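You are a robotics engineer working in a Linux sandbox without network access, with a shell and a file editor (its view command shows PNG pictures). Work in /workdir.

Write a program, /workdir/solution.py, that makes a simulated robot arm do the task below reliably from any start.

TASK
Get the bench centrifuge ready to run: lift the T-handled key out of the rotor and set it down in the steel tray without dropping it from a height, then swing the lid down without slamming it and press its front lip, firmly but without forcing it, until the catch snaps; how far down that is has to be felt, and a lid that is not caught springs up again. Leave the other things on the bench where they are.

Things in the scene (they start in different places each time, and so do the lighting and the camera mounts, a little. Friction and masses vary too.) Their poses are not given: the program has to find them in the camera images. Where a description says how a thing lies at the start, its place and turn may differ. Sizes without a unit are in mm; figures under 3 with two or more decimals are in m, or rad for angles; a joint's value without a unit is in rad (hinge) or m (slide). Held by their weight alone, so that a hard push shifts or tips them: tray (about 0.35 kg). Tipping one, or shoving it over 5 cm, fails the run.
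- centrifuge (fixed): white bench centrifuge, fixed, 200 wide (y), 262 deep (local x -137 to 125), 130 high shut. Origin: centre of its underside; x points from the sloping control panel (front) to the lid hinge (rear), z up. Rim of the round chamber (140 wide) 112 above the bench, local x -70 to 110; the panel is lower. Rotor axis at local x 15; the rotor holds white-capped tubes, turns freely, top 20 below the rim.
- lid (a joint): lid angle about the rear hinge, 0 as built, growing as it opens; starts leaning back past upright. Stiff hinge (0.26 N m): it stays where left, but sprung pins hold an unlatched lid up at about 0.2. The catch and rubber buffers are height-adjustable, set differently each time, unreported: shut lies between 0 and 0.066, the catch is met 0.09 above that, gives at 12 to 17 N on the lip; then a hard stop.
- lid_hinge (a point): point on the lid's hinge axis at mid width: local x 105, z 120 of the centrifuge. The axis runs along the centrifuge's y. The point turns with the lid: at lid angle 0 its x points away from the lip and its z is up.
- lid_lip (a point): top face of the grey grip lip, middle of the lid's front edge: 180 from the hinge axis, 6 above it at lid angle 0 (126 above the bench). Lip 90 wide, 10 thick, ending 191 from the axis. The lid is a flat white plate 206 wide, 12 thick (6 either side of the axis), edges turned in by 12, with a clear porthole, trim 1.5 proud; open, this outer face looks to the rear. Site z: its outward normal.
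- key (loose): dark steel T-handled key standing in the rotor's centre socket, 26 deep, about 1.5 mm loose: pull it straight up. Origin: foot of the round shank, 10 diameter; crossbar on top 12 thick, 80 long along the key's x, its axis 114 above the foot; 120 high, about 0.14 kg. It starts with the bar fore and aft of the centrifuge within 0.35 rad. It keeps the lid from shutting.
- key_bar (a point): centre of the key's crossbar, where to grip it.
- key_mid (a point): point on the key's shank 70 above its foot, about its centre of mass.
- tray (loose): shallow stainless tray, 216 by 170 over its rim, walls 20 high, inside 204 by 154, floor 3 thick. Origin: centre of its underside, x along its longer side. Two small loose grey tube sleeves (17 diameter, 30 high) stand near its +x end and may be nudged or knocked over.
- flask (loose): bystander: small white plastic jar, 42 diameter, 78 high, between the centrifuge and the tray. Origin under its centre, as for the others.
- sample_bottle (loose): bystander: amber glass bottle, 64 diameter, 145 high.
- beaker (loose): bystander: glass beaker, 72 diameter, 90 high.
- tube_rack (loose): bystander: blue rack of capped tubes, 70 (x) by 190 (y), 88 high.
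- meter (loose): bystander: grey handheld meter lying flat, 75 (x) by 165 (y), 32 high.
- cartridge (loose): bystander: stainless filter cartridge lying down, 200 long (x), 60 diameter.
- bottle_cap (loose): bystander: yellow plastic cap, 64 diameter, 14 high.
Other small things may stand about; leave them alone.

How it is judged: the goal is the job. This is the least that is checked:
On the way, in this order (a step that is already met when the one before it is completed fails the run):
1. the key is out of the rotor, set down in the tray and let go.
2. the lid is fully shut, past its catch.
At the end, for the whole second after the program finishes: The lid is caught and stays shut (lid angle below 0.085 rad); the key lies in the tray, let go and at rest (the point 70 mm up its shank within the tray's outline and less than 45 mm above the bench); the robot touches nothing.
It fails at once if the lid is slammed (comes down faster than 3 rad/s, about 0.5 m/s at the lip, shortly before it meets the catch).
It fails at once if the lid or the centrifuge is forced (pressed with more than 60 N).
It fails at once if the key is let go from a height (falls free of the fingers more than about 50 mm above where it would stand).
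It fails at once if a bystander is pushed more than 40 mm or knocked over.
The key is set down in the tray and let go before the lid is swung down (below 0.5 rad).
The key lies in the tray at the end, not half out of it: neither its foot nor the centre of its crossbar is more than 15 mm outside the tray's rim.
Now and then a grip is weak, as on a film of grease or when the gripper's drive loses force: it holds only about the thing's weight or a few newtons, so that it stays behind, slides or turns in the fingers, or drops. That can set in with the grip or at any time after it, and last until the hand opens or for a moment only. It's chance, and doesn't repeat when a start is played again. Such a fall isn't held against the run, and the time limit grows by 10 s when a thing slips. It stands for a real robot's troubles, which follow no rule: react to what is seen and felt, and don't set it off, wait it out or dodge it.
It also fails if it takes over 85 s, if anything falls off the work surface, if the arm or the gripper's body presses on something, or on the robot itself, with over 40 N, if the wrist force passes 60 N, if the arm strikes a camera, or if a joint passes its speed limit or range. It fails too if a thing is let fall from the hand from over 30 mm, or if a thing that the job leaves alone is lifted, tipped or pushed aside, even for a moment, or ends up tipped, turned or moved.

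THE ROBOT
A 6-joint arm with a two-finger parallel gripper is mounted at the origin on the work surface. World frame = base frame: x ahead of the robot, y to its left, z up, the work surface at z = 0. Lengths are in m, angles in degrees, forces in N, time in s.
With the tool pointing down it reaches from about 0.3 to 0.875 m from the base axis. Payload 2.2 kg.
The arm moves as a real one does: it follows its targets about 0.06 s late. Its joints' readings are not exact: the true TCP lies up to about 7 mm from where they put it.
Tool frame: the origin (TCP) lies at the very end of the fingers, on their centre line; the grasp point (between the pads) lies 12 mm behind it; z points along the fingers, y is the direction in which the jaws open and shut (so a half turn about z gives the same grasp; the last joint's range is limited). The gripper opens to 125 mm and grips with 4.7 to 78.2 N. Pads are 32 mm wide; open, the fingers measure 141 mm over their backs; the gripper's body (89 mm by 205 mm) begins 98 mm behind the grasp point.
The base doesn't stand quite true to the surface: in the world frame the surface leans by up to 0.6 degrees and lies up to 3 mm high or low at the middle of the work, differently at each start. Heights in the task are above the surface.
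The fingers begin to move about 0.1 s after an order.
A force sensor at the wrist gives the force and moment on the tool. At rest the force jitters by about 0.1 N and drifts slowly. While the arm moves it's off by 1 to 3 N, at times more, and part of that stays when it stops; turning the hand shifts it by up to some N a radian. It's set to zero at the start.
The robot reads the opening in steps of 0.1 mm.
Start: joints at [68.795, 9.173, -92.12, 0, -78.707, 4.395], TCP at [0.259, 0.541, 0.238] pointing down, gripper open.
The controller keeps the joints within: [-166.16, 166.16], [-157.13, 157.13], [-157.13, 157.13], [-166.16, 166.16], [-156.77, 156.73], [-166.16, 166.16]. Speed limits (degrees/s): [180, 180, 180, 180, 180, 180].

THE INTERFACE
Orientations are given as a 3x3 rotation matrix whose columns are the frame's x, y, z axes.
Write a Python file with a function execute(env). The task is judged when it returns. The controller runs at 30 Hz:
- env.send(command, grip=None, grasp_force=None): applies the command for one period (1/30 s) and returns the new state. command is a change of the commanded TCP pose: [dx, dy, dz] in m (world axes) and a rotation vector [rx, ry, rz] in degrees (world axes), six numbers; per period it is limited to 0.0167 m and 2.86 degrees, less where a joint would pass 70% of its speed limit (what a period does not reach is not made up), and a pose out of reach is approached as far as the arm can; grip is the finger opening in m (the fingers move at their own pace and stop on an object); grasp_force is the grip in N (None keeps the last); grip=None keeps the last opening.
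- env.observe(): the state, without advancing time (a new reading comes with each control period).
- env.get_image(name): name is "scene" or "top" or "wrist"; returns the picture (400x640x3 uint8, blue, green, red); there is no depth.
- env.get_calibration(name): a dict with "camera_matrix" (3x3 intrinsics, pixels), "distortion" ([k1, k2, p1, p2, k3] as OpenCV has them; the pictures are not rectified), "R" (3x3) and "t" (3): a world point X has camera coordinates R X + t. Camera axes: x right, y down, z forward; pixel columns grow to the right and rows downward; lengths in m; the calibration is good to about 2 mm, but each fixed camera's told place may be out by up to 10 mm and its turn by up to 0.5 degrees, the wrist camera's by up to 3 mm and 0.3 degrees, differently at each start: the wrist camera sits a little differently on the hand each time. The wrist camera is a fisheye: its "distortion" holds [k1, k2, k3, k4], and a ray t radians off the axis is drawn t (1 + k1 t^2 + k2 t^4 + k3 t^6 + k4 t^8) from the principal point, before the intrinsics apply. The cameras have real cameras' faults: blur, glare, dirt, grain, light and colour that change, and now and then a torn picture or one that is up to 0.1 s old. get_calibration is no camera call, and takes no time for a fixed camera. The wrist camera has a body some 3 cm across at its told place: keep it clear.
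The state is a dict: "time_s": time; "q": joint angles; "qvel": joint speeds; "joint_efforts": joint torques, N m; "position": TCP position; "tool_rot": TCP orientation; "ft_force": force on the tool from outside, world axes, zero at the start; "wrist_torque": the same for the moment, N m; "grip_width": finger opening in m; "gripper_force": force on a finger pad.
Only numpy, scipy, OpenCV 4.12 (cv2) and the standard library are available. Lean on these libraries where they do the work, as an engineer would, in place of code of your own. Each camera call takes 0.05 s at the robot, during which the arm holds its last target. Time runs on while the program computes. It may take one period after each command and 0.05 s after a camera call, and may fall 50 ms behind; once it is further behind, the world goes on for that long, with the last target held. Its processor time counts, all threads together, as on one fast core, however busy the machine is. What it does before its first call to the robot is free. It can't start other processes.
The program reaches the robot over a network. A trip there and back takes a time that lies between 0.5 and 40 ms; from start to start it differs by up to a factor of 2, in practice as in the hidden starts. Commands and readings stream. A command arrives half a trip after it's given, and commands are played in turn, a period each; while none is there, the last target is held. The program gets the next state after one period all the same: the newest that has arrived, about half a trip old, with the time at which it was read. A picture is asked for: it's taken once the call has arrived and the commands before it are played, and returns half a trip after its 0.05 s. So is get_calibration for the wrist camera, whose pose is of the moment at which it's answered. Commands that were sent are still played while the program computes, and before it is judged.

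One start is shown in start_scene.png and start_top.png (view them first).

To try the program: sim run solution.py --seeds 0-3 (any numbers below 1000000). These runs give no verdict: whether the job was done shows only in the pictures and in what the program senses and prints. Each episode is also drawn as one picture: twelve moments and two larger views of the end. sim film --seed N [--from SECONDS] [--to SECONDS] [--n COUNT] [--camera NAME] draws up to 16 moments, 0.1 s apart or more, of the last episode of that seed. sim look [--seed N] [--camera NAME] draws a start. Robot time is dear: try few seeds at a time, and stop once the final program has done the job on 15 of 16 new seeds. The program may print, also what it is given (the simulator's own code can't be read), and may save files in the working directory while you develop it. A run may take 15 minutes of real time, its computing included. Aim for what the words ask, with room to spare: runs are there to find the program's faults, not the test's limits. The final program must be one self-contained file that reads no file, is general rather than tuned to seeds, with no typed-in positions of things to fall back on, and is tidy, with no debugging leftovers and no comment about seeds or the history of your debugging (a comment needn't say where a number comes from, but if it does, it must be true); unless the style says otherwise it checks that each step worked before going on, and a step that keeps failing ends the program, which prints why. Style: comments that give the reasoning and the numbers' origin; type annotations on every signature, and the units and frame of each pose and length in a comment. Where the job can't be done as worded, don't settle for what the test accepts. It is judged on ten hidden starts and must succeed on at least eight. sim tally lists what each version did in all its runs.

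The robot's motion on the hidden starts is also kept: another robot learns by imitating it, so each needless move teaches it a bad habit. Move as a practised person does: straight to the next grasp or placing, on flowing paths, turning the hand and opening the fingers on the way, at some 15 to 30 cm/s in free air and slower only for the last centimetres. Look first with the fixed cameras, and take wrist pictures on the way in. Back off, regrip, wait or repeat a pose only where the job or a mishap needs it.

View /workdir/start_scene.png

View /workdir/start_top.png

```bash
cd /workdir; ls -la; sim --help; sim run --help; sim look --help; sim film --help; nproc; python3 -V
```

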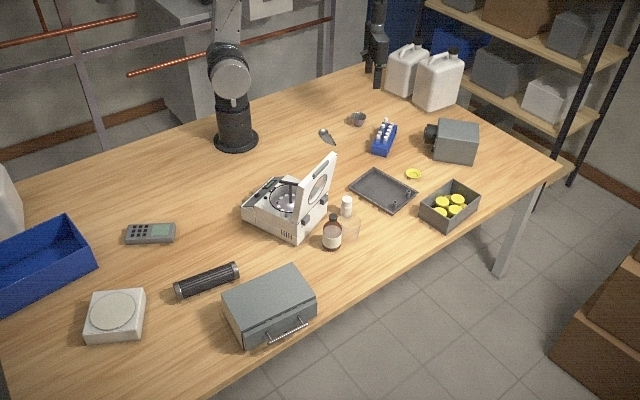

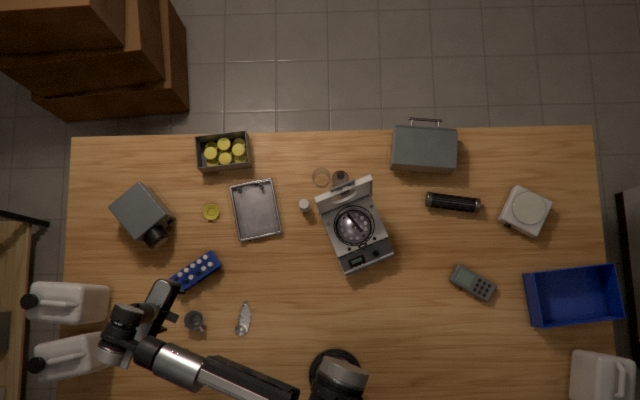

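```text
total 784
drwxr-xr-x  3 agent agent   4096 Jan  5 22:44 .
drwxr-xr-x 23 root  root    4096 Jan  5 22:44 ..
drwxr-xr-x  2 agent agent   4096 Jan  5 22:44 pics
-rw-r--r--  1 agent agent 450068 Jan  1  1970 start_scene.png
-rw-r--r--  1 agent agent 336375 Jan  1  1970 start_top.png
usage: sim [-h] {run,look,film,tally} ...

positional arguments:
  {run,look,film,tally}

options:
  -h, --help            show this help message and exit
usage: sim run [-h] [--seeds SEEDS] [--film] program

positional arguments:
  program

options:
  -h, --help     show this help message and exit
  --seeds SEEDS
  --film
usage: sim look [-h] [--seed SEED] [--camera CAMERA]

options:
  -h, --help       show this help message and exit
  --seed SEED
  --camera CAMERA
usage: sim film [-h] [--seed SEED] [--from START] [--to STOP] [--n N]
                [--camera CAMERA]

options:
  -h, --help       show this help message and exit
  --seed SEED
  --from START
  --to STOP
  --n N
  --camera CAMERA
4
Python 3.13.15
```

```bash
cd /workdir; mkdir -p d; cat > cap.py <<'E'
import numpy as np, cv2, pickle, time, os
def execute(env):
    out={}
    for n in ("scene","top","wrist"):
        out[n]=([env.get_image(n) for _ in range(3)], env.get_calibration(n))
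    out['s']=env.observe()
    k=len([f for f in os.listdir('/workdir/d') if f.startswith('c')])
    h=int(abs(out['top'][1]['t'][0])*1e7)%100000
    pickle.dump(out,open(f'/workdir/d/c{h}.pkl','wb'))
    print(h,{n:out[n][1] for n in ("scene","top","wrist")},out['s'])
E
time sim run cap.py --seeds 0-1; ls d pics
```

```text
seed 0: ran (1.86 s)
  peaks (forces smoothed over 0.04 s; joint_speed as a share of its limit): {'wrist_N': 0.81, 'joint_speed': 0.0}
  printed:
    363 {'scene': {'camera_matrix': array([[490.84,   0.  , 316.42],
           [  0.  , 490.84, 177.2 ],
           [  0.  ,   0.  ,   1.  ]]), 'distortion': array([0., 0., 0., 0., 0.]), 'R': array([[ 0.60194729,  0.79849556,  0.00801904],
           [ 0.53085066, -0.39264045, -0.75102001],
           [-0.59653754,  0.45633137, -0.66023075]]), 't': array([-0.36068944, -0.15939516,  2.18720086])}, 'top': {'camera_matrix': array([[512.11111111,   0.        , 324.94444444],
           [  0.        , 512.11111111, 211.94444444],
           [  0.        ,   0.        ,   1.        ]]), 'distortion': array([-0.0057,  0.    ,  0.    ,  0.    ,  0.    ]), 'R': array([[-0.01015412, -0.99993332, -0.00550017],
           [-0.98616454,  0.01092414, -0.16540909],
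           [ 0.16545815,  0.00374449, -0.9862097 ]]), 't': array([-3.63297177e-05,  6.18741319e-01,  1.90009341e+00])}, 'wrist': {'camera_matrix': array([[298.812,   0.   , 320.804],
           [  0.   , 298.972, 220.928],
           [  0.   ,   0.   ,   1.   ]]), 'distortion': array([-0.02595,  0.00918, -0.00904,  0.00215]), 'R': array([[ 0.9016788 , -0.43240382, -0.00151153],
           [-0.41655904, -0.86956523,  0.26520722],
           [-0.11599099, -0.23850209, -0.96419025]]), 't': array([0.02390513, 0.5379744 , 0.59574018])}} {'time_s': 0.5583, 'q': array([ 68.79631623,   9.5319673 , -92.69645415,   0.13677635,
           -78.71342613,   4.39458179]), 'qvel': array([-0.01800358,  0.06977443, -0.05439389,  0.04512902,  0.09468561,
            0.00630507]), 'joint_efforts': array([-4.63374405e-02, -3.97864870e+01,  2.99592051e+01, -1.83145474e+00,
           -9.67425402e-02,  5.69682344e-04]), 'position': array([0.2562581 , 0.53604942, 0.22928755]), 'tool_rot': array([[ 0.43242977,  0.90163099, -0.00812755],
           [ 0.90151538, -0.43250483, -0.01447752],
           [-0.01656859, -0.0010666 , -0.99986216]]), 'ft_force': array([-0.12781772, -0.18295646, -0.20583302]), 'wrist_torque': array([-0.02044087,  0.0065116 ,  0.00749987]), 'gripper_force': 0.0, 'grip_width': 0.12500799999999998}
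seed 1: ran (1.86 s)
  peaks (forces smoothed over 0.04 s; joint_speed as a share of its limit): {'wrist_N': 0.88, 'joint_speed': 0.0}
  printed:
    14398 {'scene': {'camera_matrix': array([[490.84,   0.  , 316.42],
           [  0.  , 490.84, 177.2 ],
           [  0.  ,   0.  ,   1.  ]]), 'distortion': array([0., 0., 0., 0., 0.]), 'R': array([[ 0.61047742,  0.79202394,  0.00392496],
           [ 0.51244376, -0.39119393, -0.76444012],
           [-0.60391946,  0.46868475, -0.64468279]]), 't': array([-0.37325121, -0.16044657,  2.1713235 ])}, 'top': {'camera_matrix': array([[512.11111111,   0.        , 324.94444444],
           [  0.        , 512.11111111, 211.94444444],
           [  0.        ,   0.        ,   1.        ]]), 'distortion': array([-0.0057,  0.    ,  0.    ,  0.    ,  0.    ]), 'R': array([[-0.01983143, -0.99977336, -0.0077422 ],
           [-0.98645547,  0.02082721, -0.16270164],
           [ 0.16282601,  0.00441072, -0.98664494]]), 't': array([0.03143982, 0.609776  , 1.92006292])}, 'wrist': {'camera_matrix': array([[298.812,   0.   , 320.804],
           [  0.   , 298.972, 220.928],
           [  0.   ,   0.   ,   1.   ]]), 'distortion': array([-0.02595,  0.00918, -0.00904,  0.00215]), 'R': array([[ 0.90170761, -0.4323435 , -0.00157666],
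           [-0.41648807, -0.86960616,  0.26518449],
           [-0.11602186, -0.23846221, -0.9641964 ]]), 't': array([0.02395577, 0.53796609, 0.59574403])}} {'time_s': 0.5583, 'q': array([ 68.80083841,   9.52848361, -92.69832483,   0.14064905,
           -78.71333598,   4.39460787]), 'qvel': array([-0.04719147, -0.05208629, -0.06361189, -0.07307539,  0.06229482,
           -0.06812735]), 'joint_efforts': array([-3.32303028e-01, -3.93942686e+01,  3.00569821e+01, -1.88623735e+00,
           -8.92454055e-02, -3.35488421e-03]), 'position': array([0.25618779, 0.53606961, 0.22930238]), 'tool_rot': array([[ 0.43237109,  0.90165868, -0.00817745],
           [ 0.90154397, -0.43244693, -0.01442645],
           [-0.01654405, -0.00113475, -0.99986249]]), 'ft_force': array([ 0.0812885 ,  0.05683691, -0.08595218]), 'wrist_torque': array([-0.0145037 ,  0.01315141,  0.00960127]), 'gripper_force': 0.0, 'grip_width': 0.12500799999999998}
2 run
d:
c14398.pkl
c363.pkl

pics:

real	0m5.304s
user	0m0.023s
sys	0m0.000s
```

```bash
cd /workdir; sim look --seed 0; sim look --seed 1 --camera wrist; sim look --seed 1 --camera foo; ls -la pics; mv d/c363.pkl d/s0.pkl; mv d/c14398.pkl d/s1.pkl
cat > cap.py <<'E'
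import pickle
def execute(env):
    out={}
    for n in ("scene","top"):
        out[n]=([env.get_image(n) for _ in range(2)], env.get_calibration(n))
    out['s']=env.observe()
    pickle.dump(out,open(f'/workdir/d/new.pkl','wb'))
E
for s in 2 3 4 5 6 7 8 9 10 11; do sim run cap.py --seeds $s | head -1; mv d/new.pkl d/s$s.pkl; done; python3 -c "import cv2,scipy,matplotlib"; pip list 2>/dev/null
```

```text
picture: /workdir/pics/look_1.png
picture: /workdir/pics/look_2.png
total 812
drwxr-xr-x 2 agent agent   4096 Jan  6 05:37 .
drwxr-xr-x 4 agent agent   4096 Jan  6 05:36 ..
-rw-r--r-- 1 agent agent 542569 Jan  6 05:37 look_1.png
-rw-r--r-- 1 agent agent 275333 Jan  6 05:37 look_2.png
seed 2: ran (1.53 s)
seed 3: ran (1.53 s)
seed 4: ran (1.54 s)
seed 5: ran (1.54 s)
seed 6: ran (1.53 s)
seed 7: ran (1.54 s)
seed 8: ran (1.54 s)
seed 9: ran (1.52 s)
seed 10: ran (1.54 s)
seed 11: ran (1.54 s)
refused: cameras: scene, top, wrist
Traceback (most recent call last):
  File "<string>", line 1, in <module>
    import cv2,scipy,matplotlib
ModuleNotFoundError: No module named 'matplotlib'
```

```bash
cd /workdir; ls d; cat > mont.py <<'E'
import pickle,cv2,numpy as np
for cam,(x0,x1,y0,y1) in (("top",(170,470,110,330)),("scene",(180,480,90,310))):
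    T=[]
    for s in range(12):
        d=pickle.load(open(f'd/s{s}.pkl','rb'))
        im=cv2.resize(d[cam][0][0][y0:y1,x0:x1],None,fx=2,fy=2,interpolation=cv2.INTER_CUBIC)
        cv2.putText(im,str(s),(5,20),0,.7,(0,0,255),2);T.append(im)
    cv2.imwrite(f'pics/m_{cam}.png',np.vstack([np.hstack(T[i:i+3]) for i in range(0,12,3)]))
E
python3 mont.py
```

View /workdir/pics/m_top.png

View /workdir/pics/m_scene.png

View /workdir/pics/look_2.png

```text
s0.pkl
s1.pkl
s10.pkl
s11.pkl
s2.pkl
s3.pkl
s4.pkl
s5.pkl
s6.pkl
s7.pkl
s8.pkl
s9.pkl
```

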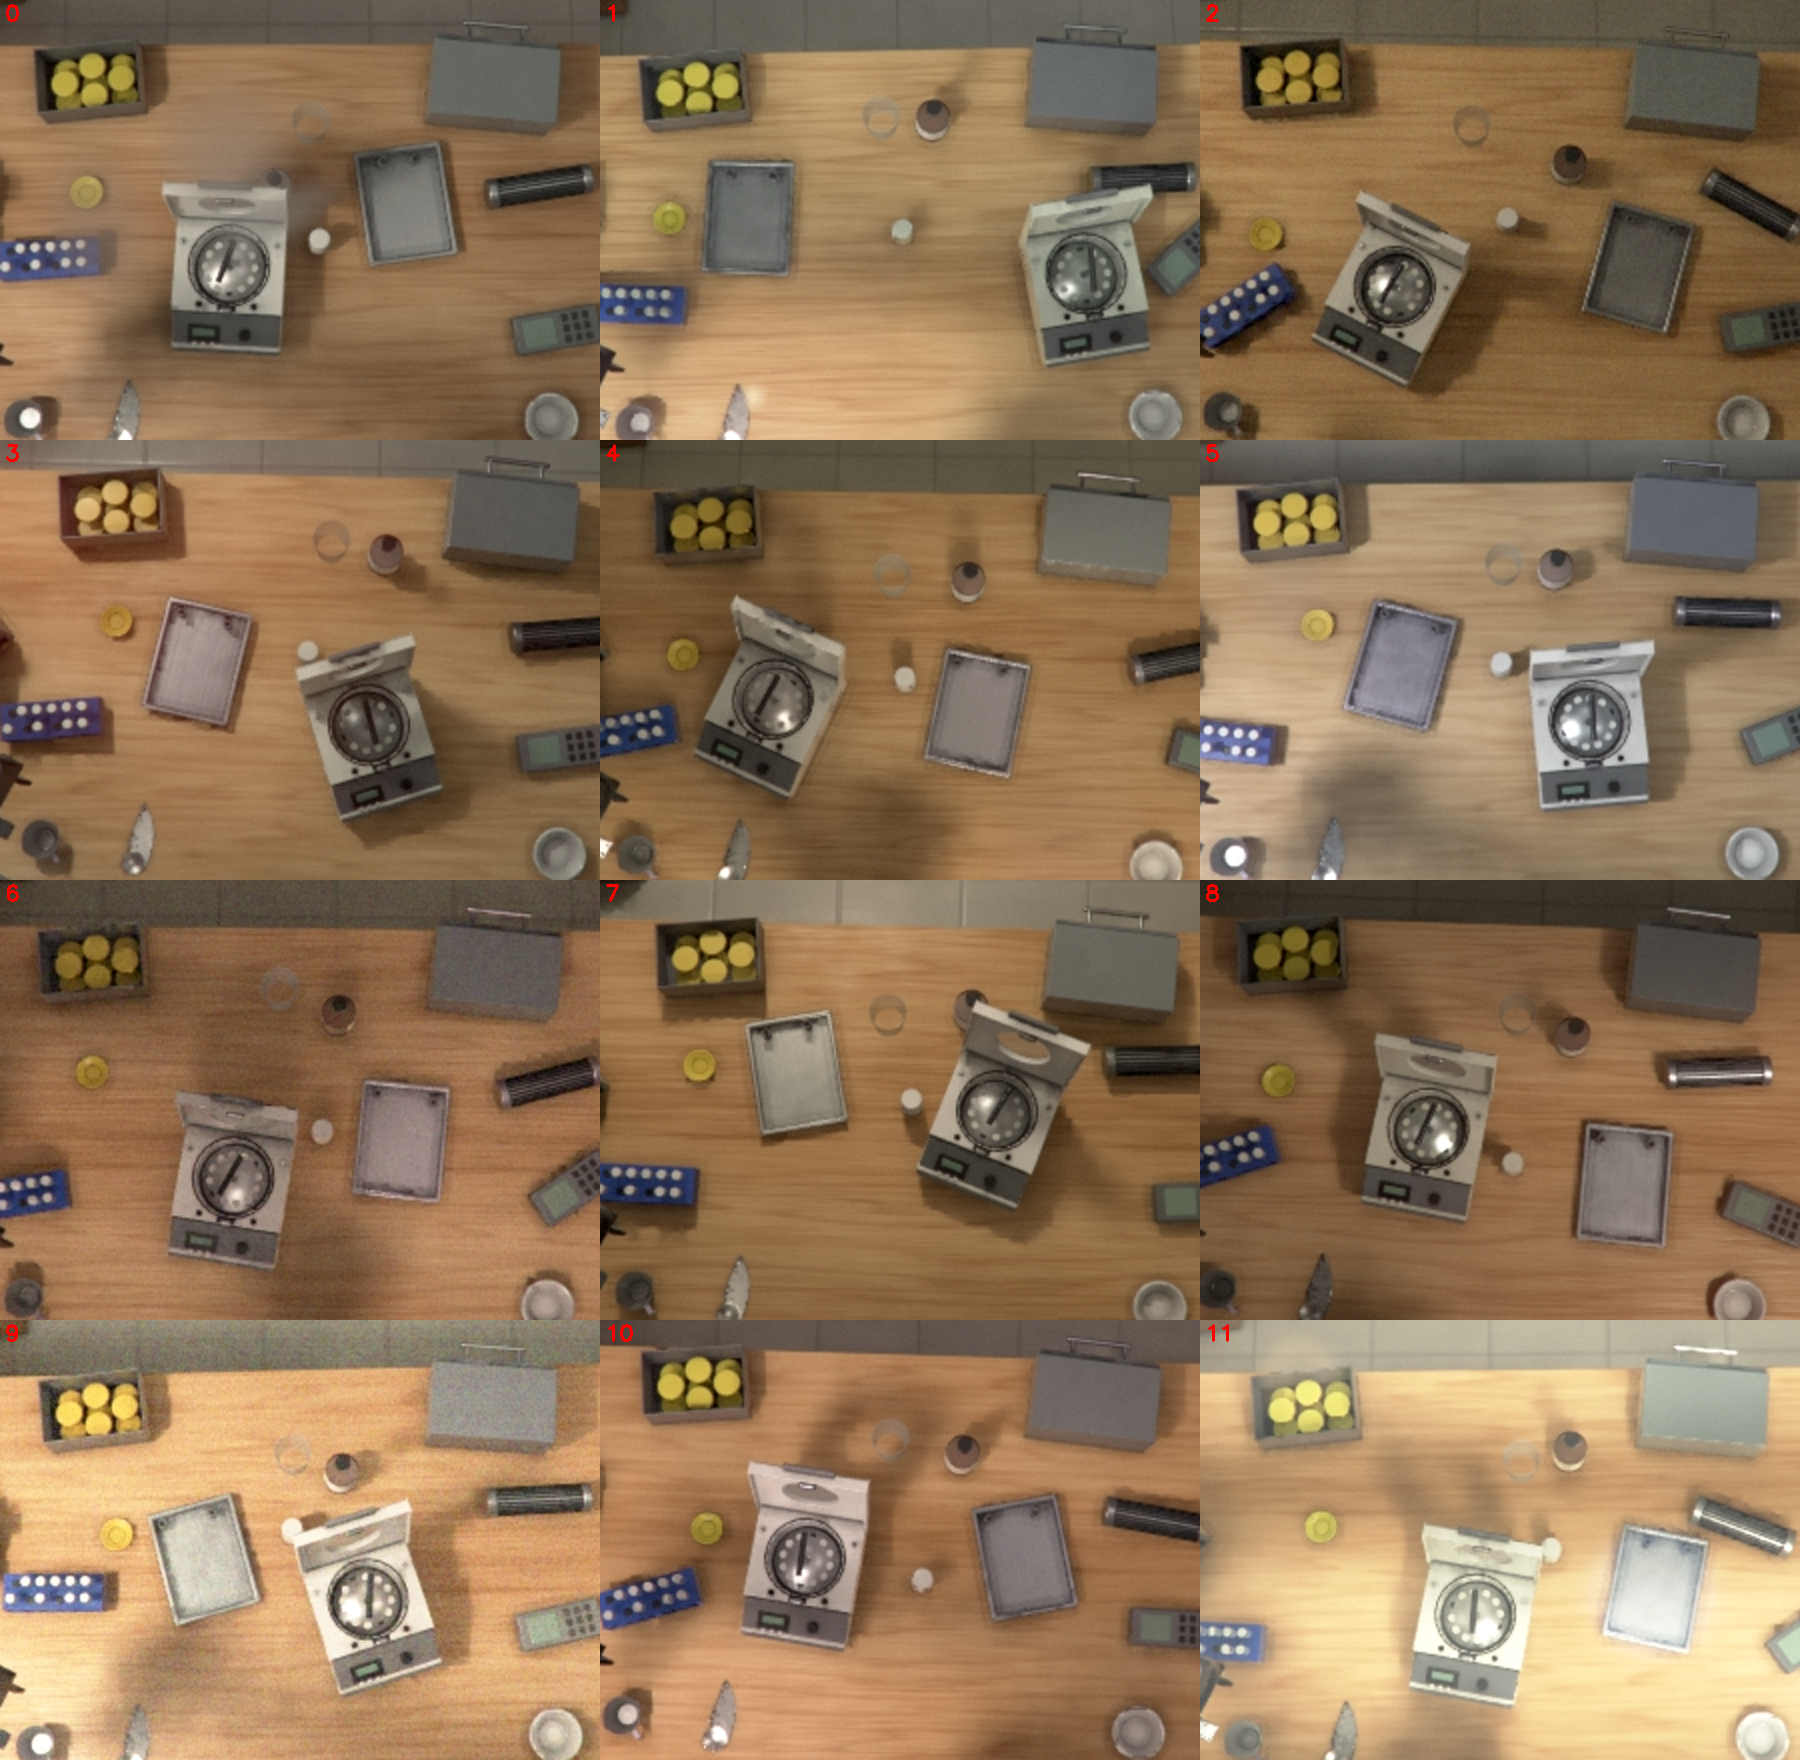

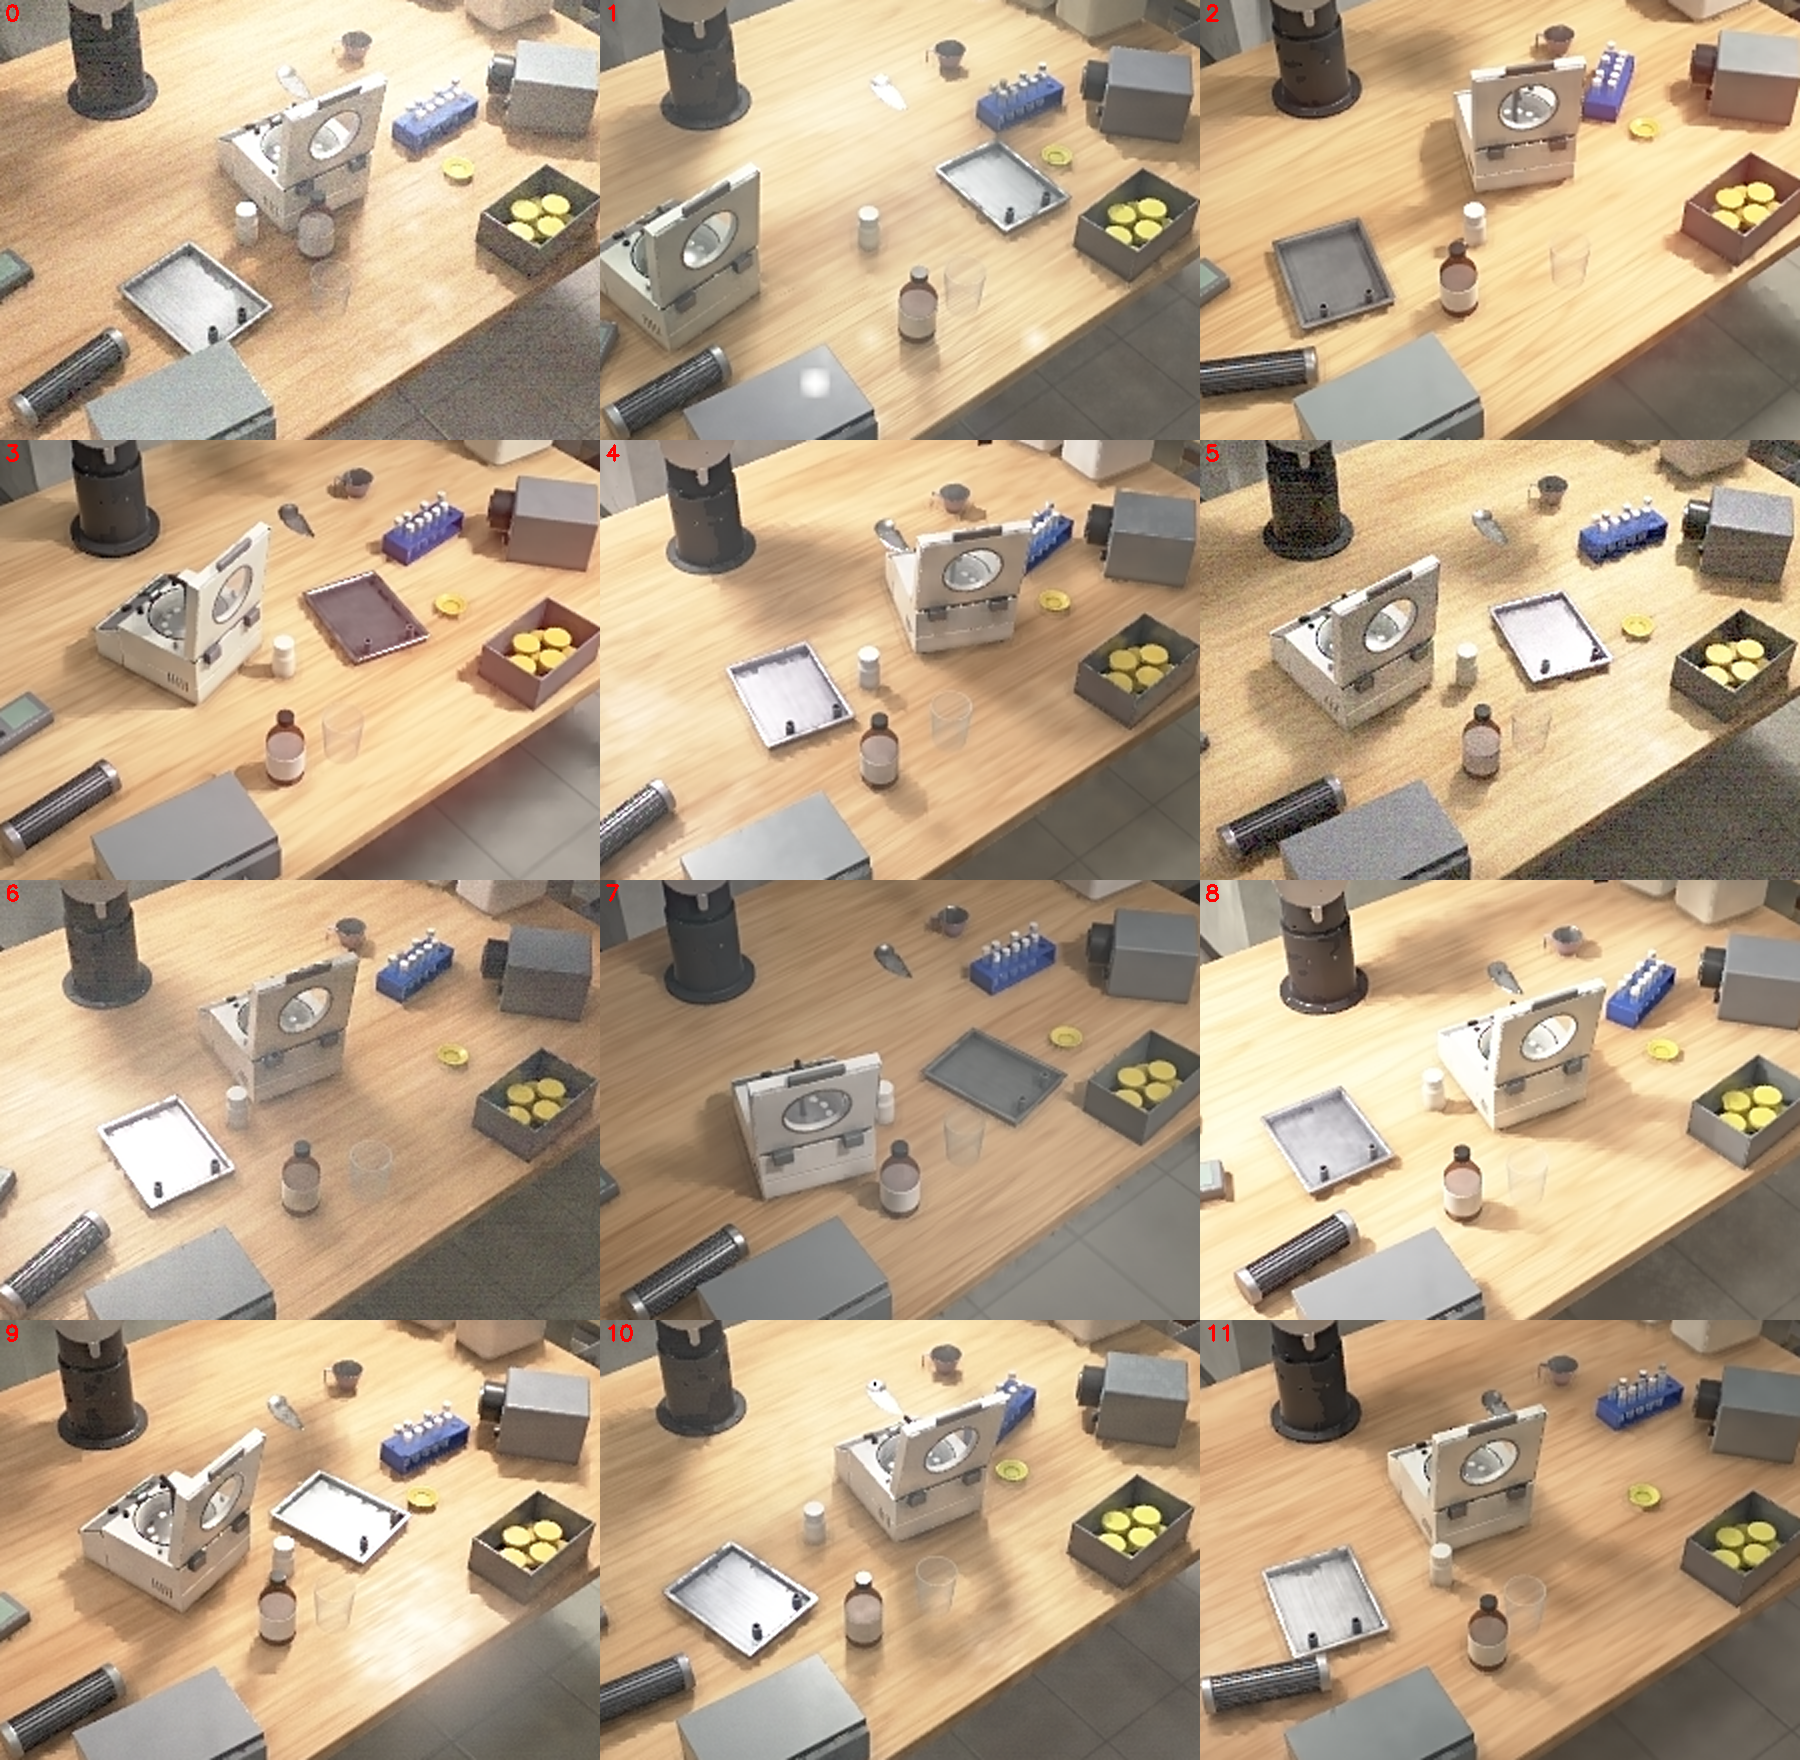

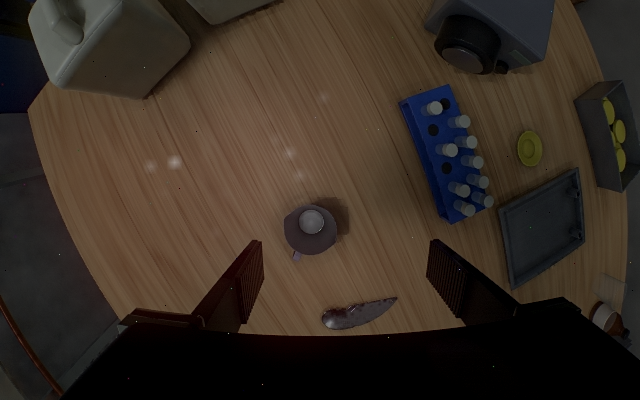

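```bash
cd /workdir; cat > ex1.py <<'E'
import pickle,cv2,numpy as np
from scipy.spatial.transform import Rotation as Ro
def proj(c,P):
    X=P@c['R'].T+c['t'];x=X[...,:2]/X[...,2:];r2=(x*x).sum(-1,keepdims=True);x=x*(1+c['distortion'][0]*r2)
    K=c['camera_matrix'];return (x*[K[0,0],K[1,1]]+K[:2,2]).astype(np.float32)
def coarse(im,c):
    s=.004;xs=np.arange(.15,1.0,s);ys=np.arange(-.7,.7,s)
    X,Y=np.meshgrid(xs,ys,indexing='ij');uv=proj(c,np.dstack([X,Y,X*0+.112]))
    g=cv2.remap(im[...,0].astype(np.float32),uv,None,1)
    best=(-1,)
    a=np.arange(-40,41)*s;U,V=np.meshgrid(a,a,indexing='ij')
    for yaw in np.radians(np.arange(-45,46,3)):
        u=U*np.cos(yaw)+V*np.sin(yaw);v=-U*np.sin(yaw)+V*np.cos(yaw);r=np.hypot(u,v)
        m=(abs(v)<.098)&(u>-.135)&(u<.07)
        T=np.where(u<-.088,.3,np.where(r<.058,.5,np.where(r<.076,.1,1.)));T=((T-T[m].mean())*m).astype(np.float32)
        R=cv2.matchTemplate(g,T,cv2.TM_CCOEFF_NORMED);i,j=np.unravel_index(R.argmax(),R.shape)
        if R[i,j]>best[0]:best=(R[i,j],xs[i+40],ys[j+40],yaw)
    return best
def tool(yaw,tilt):
    return Ro.from_euler('z',yaw).as_matrix()@Ro.from_euler('y',-np.radians(tilt)).as_matrix()@np.diag([1,-1,-1.])
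def execute(env):
    out={n:([env.get_image(n)],env.get_calibration(n)) for n in('top','scene')}
    _,x,y,yaw=coarse(out['top'][0][0],out['top'][1]);s=env.observe();p=s['position'].copy();R=s['tool_rot'].copy();log=[];W=[]
    def go(p1,R1,T):
        nonlocal p,R
        n=int(T*30);u=np.linspace(0,1,n+1);u=np.diff(u*u*(3-2*u));rv=Ro.from_matrix(R1@R.T).as_rotvec(degrees=True);d=p1-p
        for k in u:
            s=env.send(np.r_[d*k,rv*k],grip=.05);p=p+d*k;log.append((s,p))
        for k in range(10):log.append((env.send(np.zeros(6)),p))
        R=R1;W.append((env.get_image('wrist'),env.get_calibration('wrist'),env.observe()))
        s=env.observe();print(s['q'].round(1),((s['position']-p)*1e3).round(1),Ro.from_matrix(s['tool_rot']@R.T).as_rotvec(degrees=True).round(2),s['ft_force'].round(1))
    bar=np.array([x,y,.18]);f=np.array([np.cos(yaw),np.sin(yaw),0]);Z=np.array([0,0,1.])
    go(bar-.08*f+.1*Z,tool(yaw,30),3)
    go(bar-.05*f+.06*Z,tool(yaw,45),1)
    go(bar-.02*f+.045*Z,tool(yaw,45),.7)
    go(bar-.06*f+.06*Z,tool(yaw,0),1.5)
    go(bar-.06*f+.08*Z+np.cross(Z,f)*.12,tool(yaw-.4,10),1.5)
    out['W']=W;out['log']=log;pickle.dump(out,open('/workdir/d/new.pkl','wb'))
if __name__=='__main__':
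    for s in range(12):
        d=pickle.load(open(f'd/s{s}.pkl','rb'));print(s,np.round(coarse(d['top'][0][0],d['top'][1]),3))
E
python3 ex1.py; sim run ex1.py --seeds 5; mv d/new.pkl d/e5.pkl
python3 -c "
import pickle,cv2,numpy as np
W=pickle.load(open('d/e5.pkl','rb'))['W'];I=[cv2.resize(w[0],None,fx=1.5,fy=1.5) for w in W];I.append(I[0]*0)
cv2.imwrite('pics/w.png',np.vstack([np.hstack(I[i:i+2]) for i in (0,2,4)]))"
```

View /workdir/pics/w.png

```text
0 [ 0.447  0.498  0.144 -0.052]
1 [ 0.444  0.466 -0.3    0.157]
2 [ 0.511  0.462  0.208 -0.419]
3 [ 0.494  0.438 -0.096  0.314]
4 [ 0.389  0.498  0.268 -0.419]
5 [ 0.507  0.454 -0.144  0.052]
6 [ 0.483  0.438  0.128 -0.157]
7 [ 0.499  0.566 -0.144 -0.314]
8 [ 0.4    0.522  0.132 -0.157]
9 [ 0.505  0.478 -0.1    0.314]
10 [ 0.384  0.514  0.188 -0.157]
11 [ 0.508  0.426  0.084 -0.157]
seed 5: ran (11.22 s, 0.05 s of it while the program computed)
  peaks (forces smoothed over 0.04 s; joint_speed as a share of its limit): {'wrist_N': 1.14, 'joint_speed': 0.45}
  printed:
    [ -30.6  -51.2 -135.7   17.5  -69.9  -35.9] [2.6 5.  9. ] [-0.03 -0.91 -0.01] [-0.1 -0.3 -0.6]
    [ -41.5  -59.6 -148.1   35.3  -60.3  -53.6] [2.6 4.6 8.4] [-0.01 -0.89 -0.07] [-0.3 -0.1 -0.9]
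    [ -35.7  -53.5 -147.4   34.4  -52.6  -51.7] [3.1 5.3 9. ] [-0.01 -0.91  0.03] [-0.3 -0.2 -0.5]
    [ -13.7  -18.  -116.5    0.2  -80.5  -16.7] [3.5 4.6 9.7] [-0.03 -1.02 -0.01] [ 0.5 -0.3 -0.4]
    [   8.8  -34.1 -126.7   -5.4  -77.9   29.4] [2.7 5.1 9.1] [-0.37 -0.83  0.04] [ 0.4 -0.3 -0.3]
seed 5 drawn, picture: /workdir/pics/film_13_5.png
1 run
```

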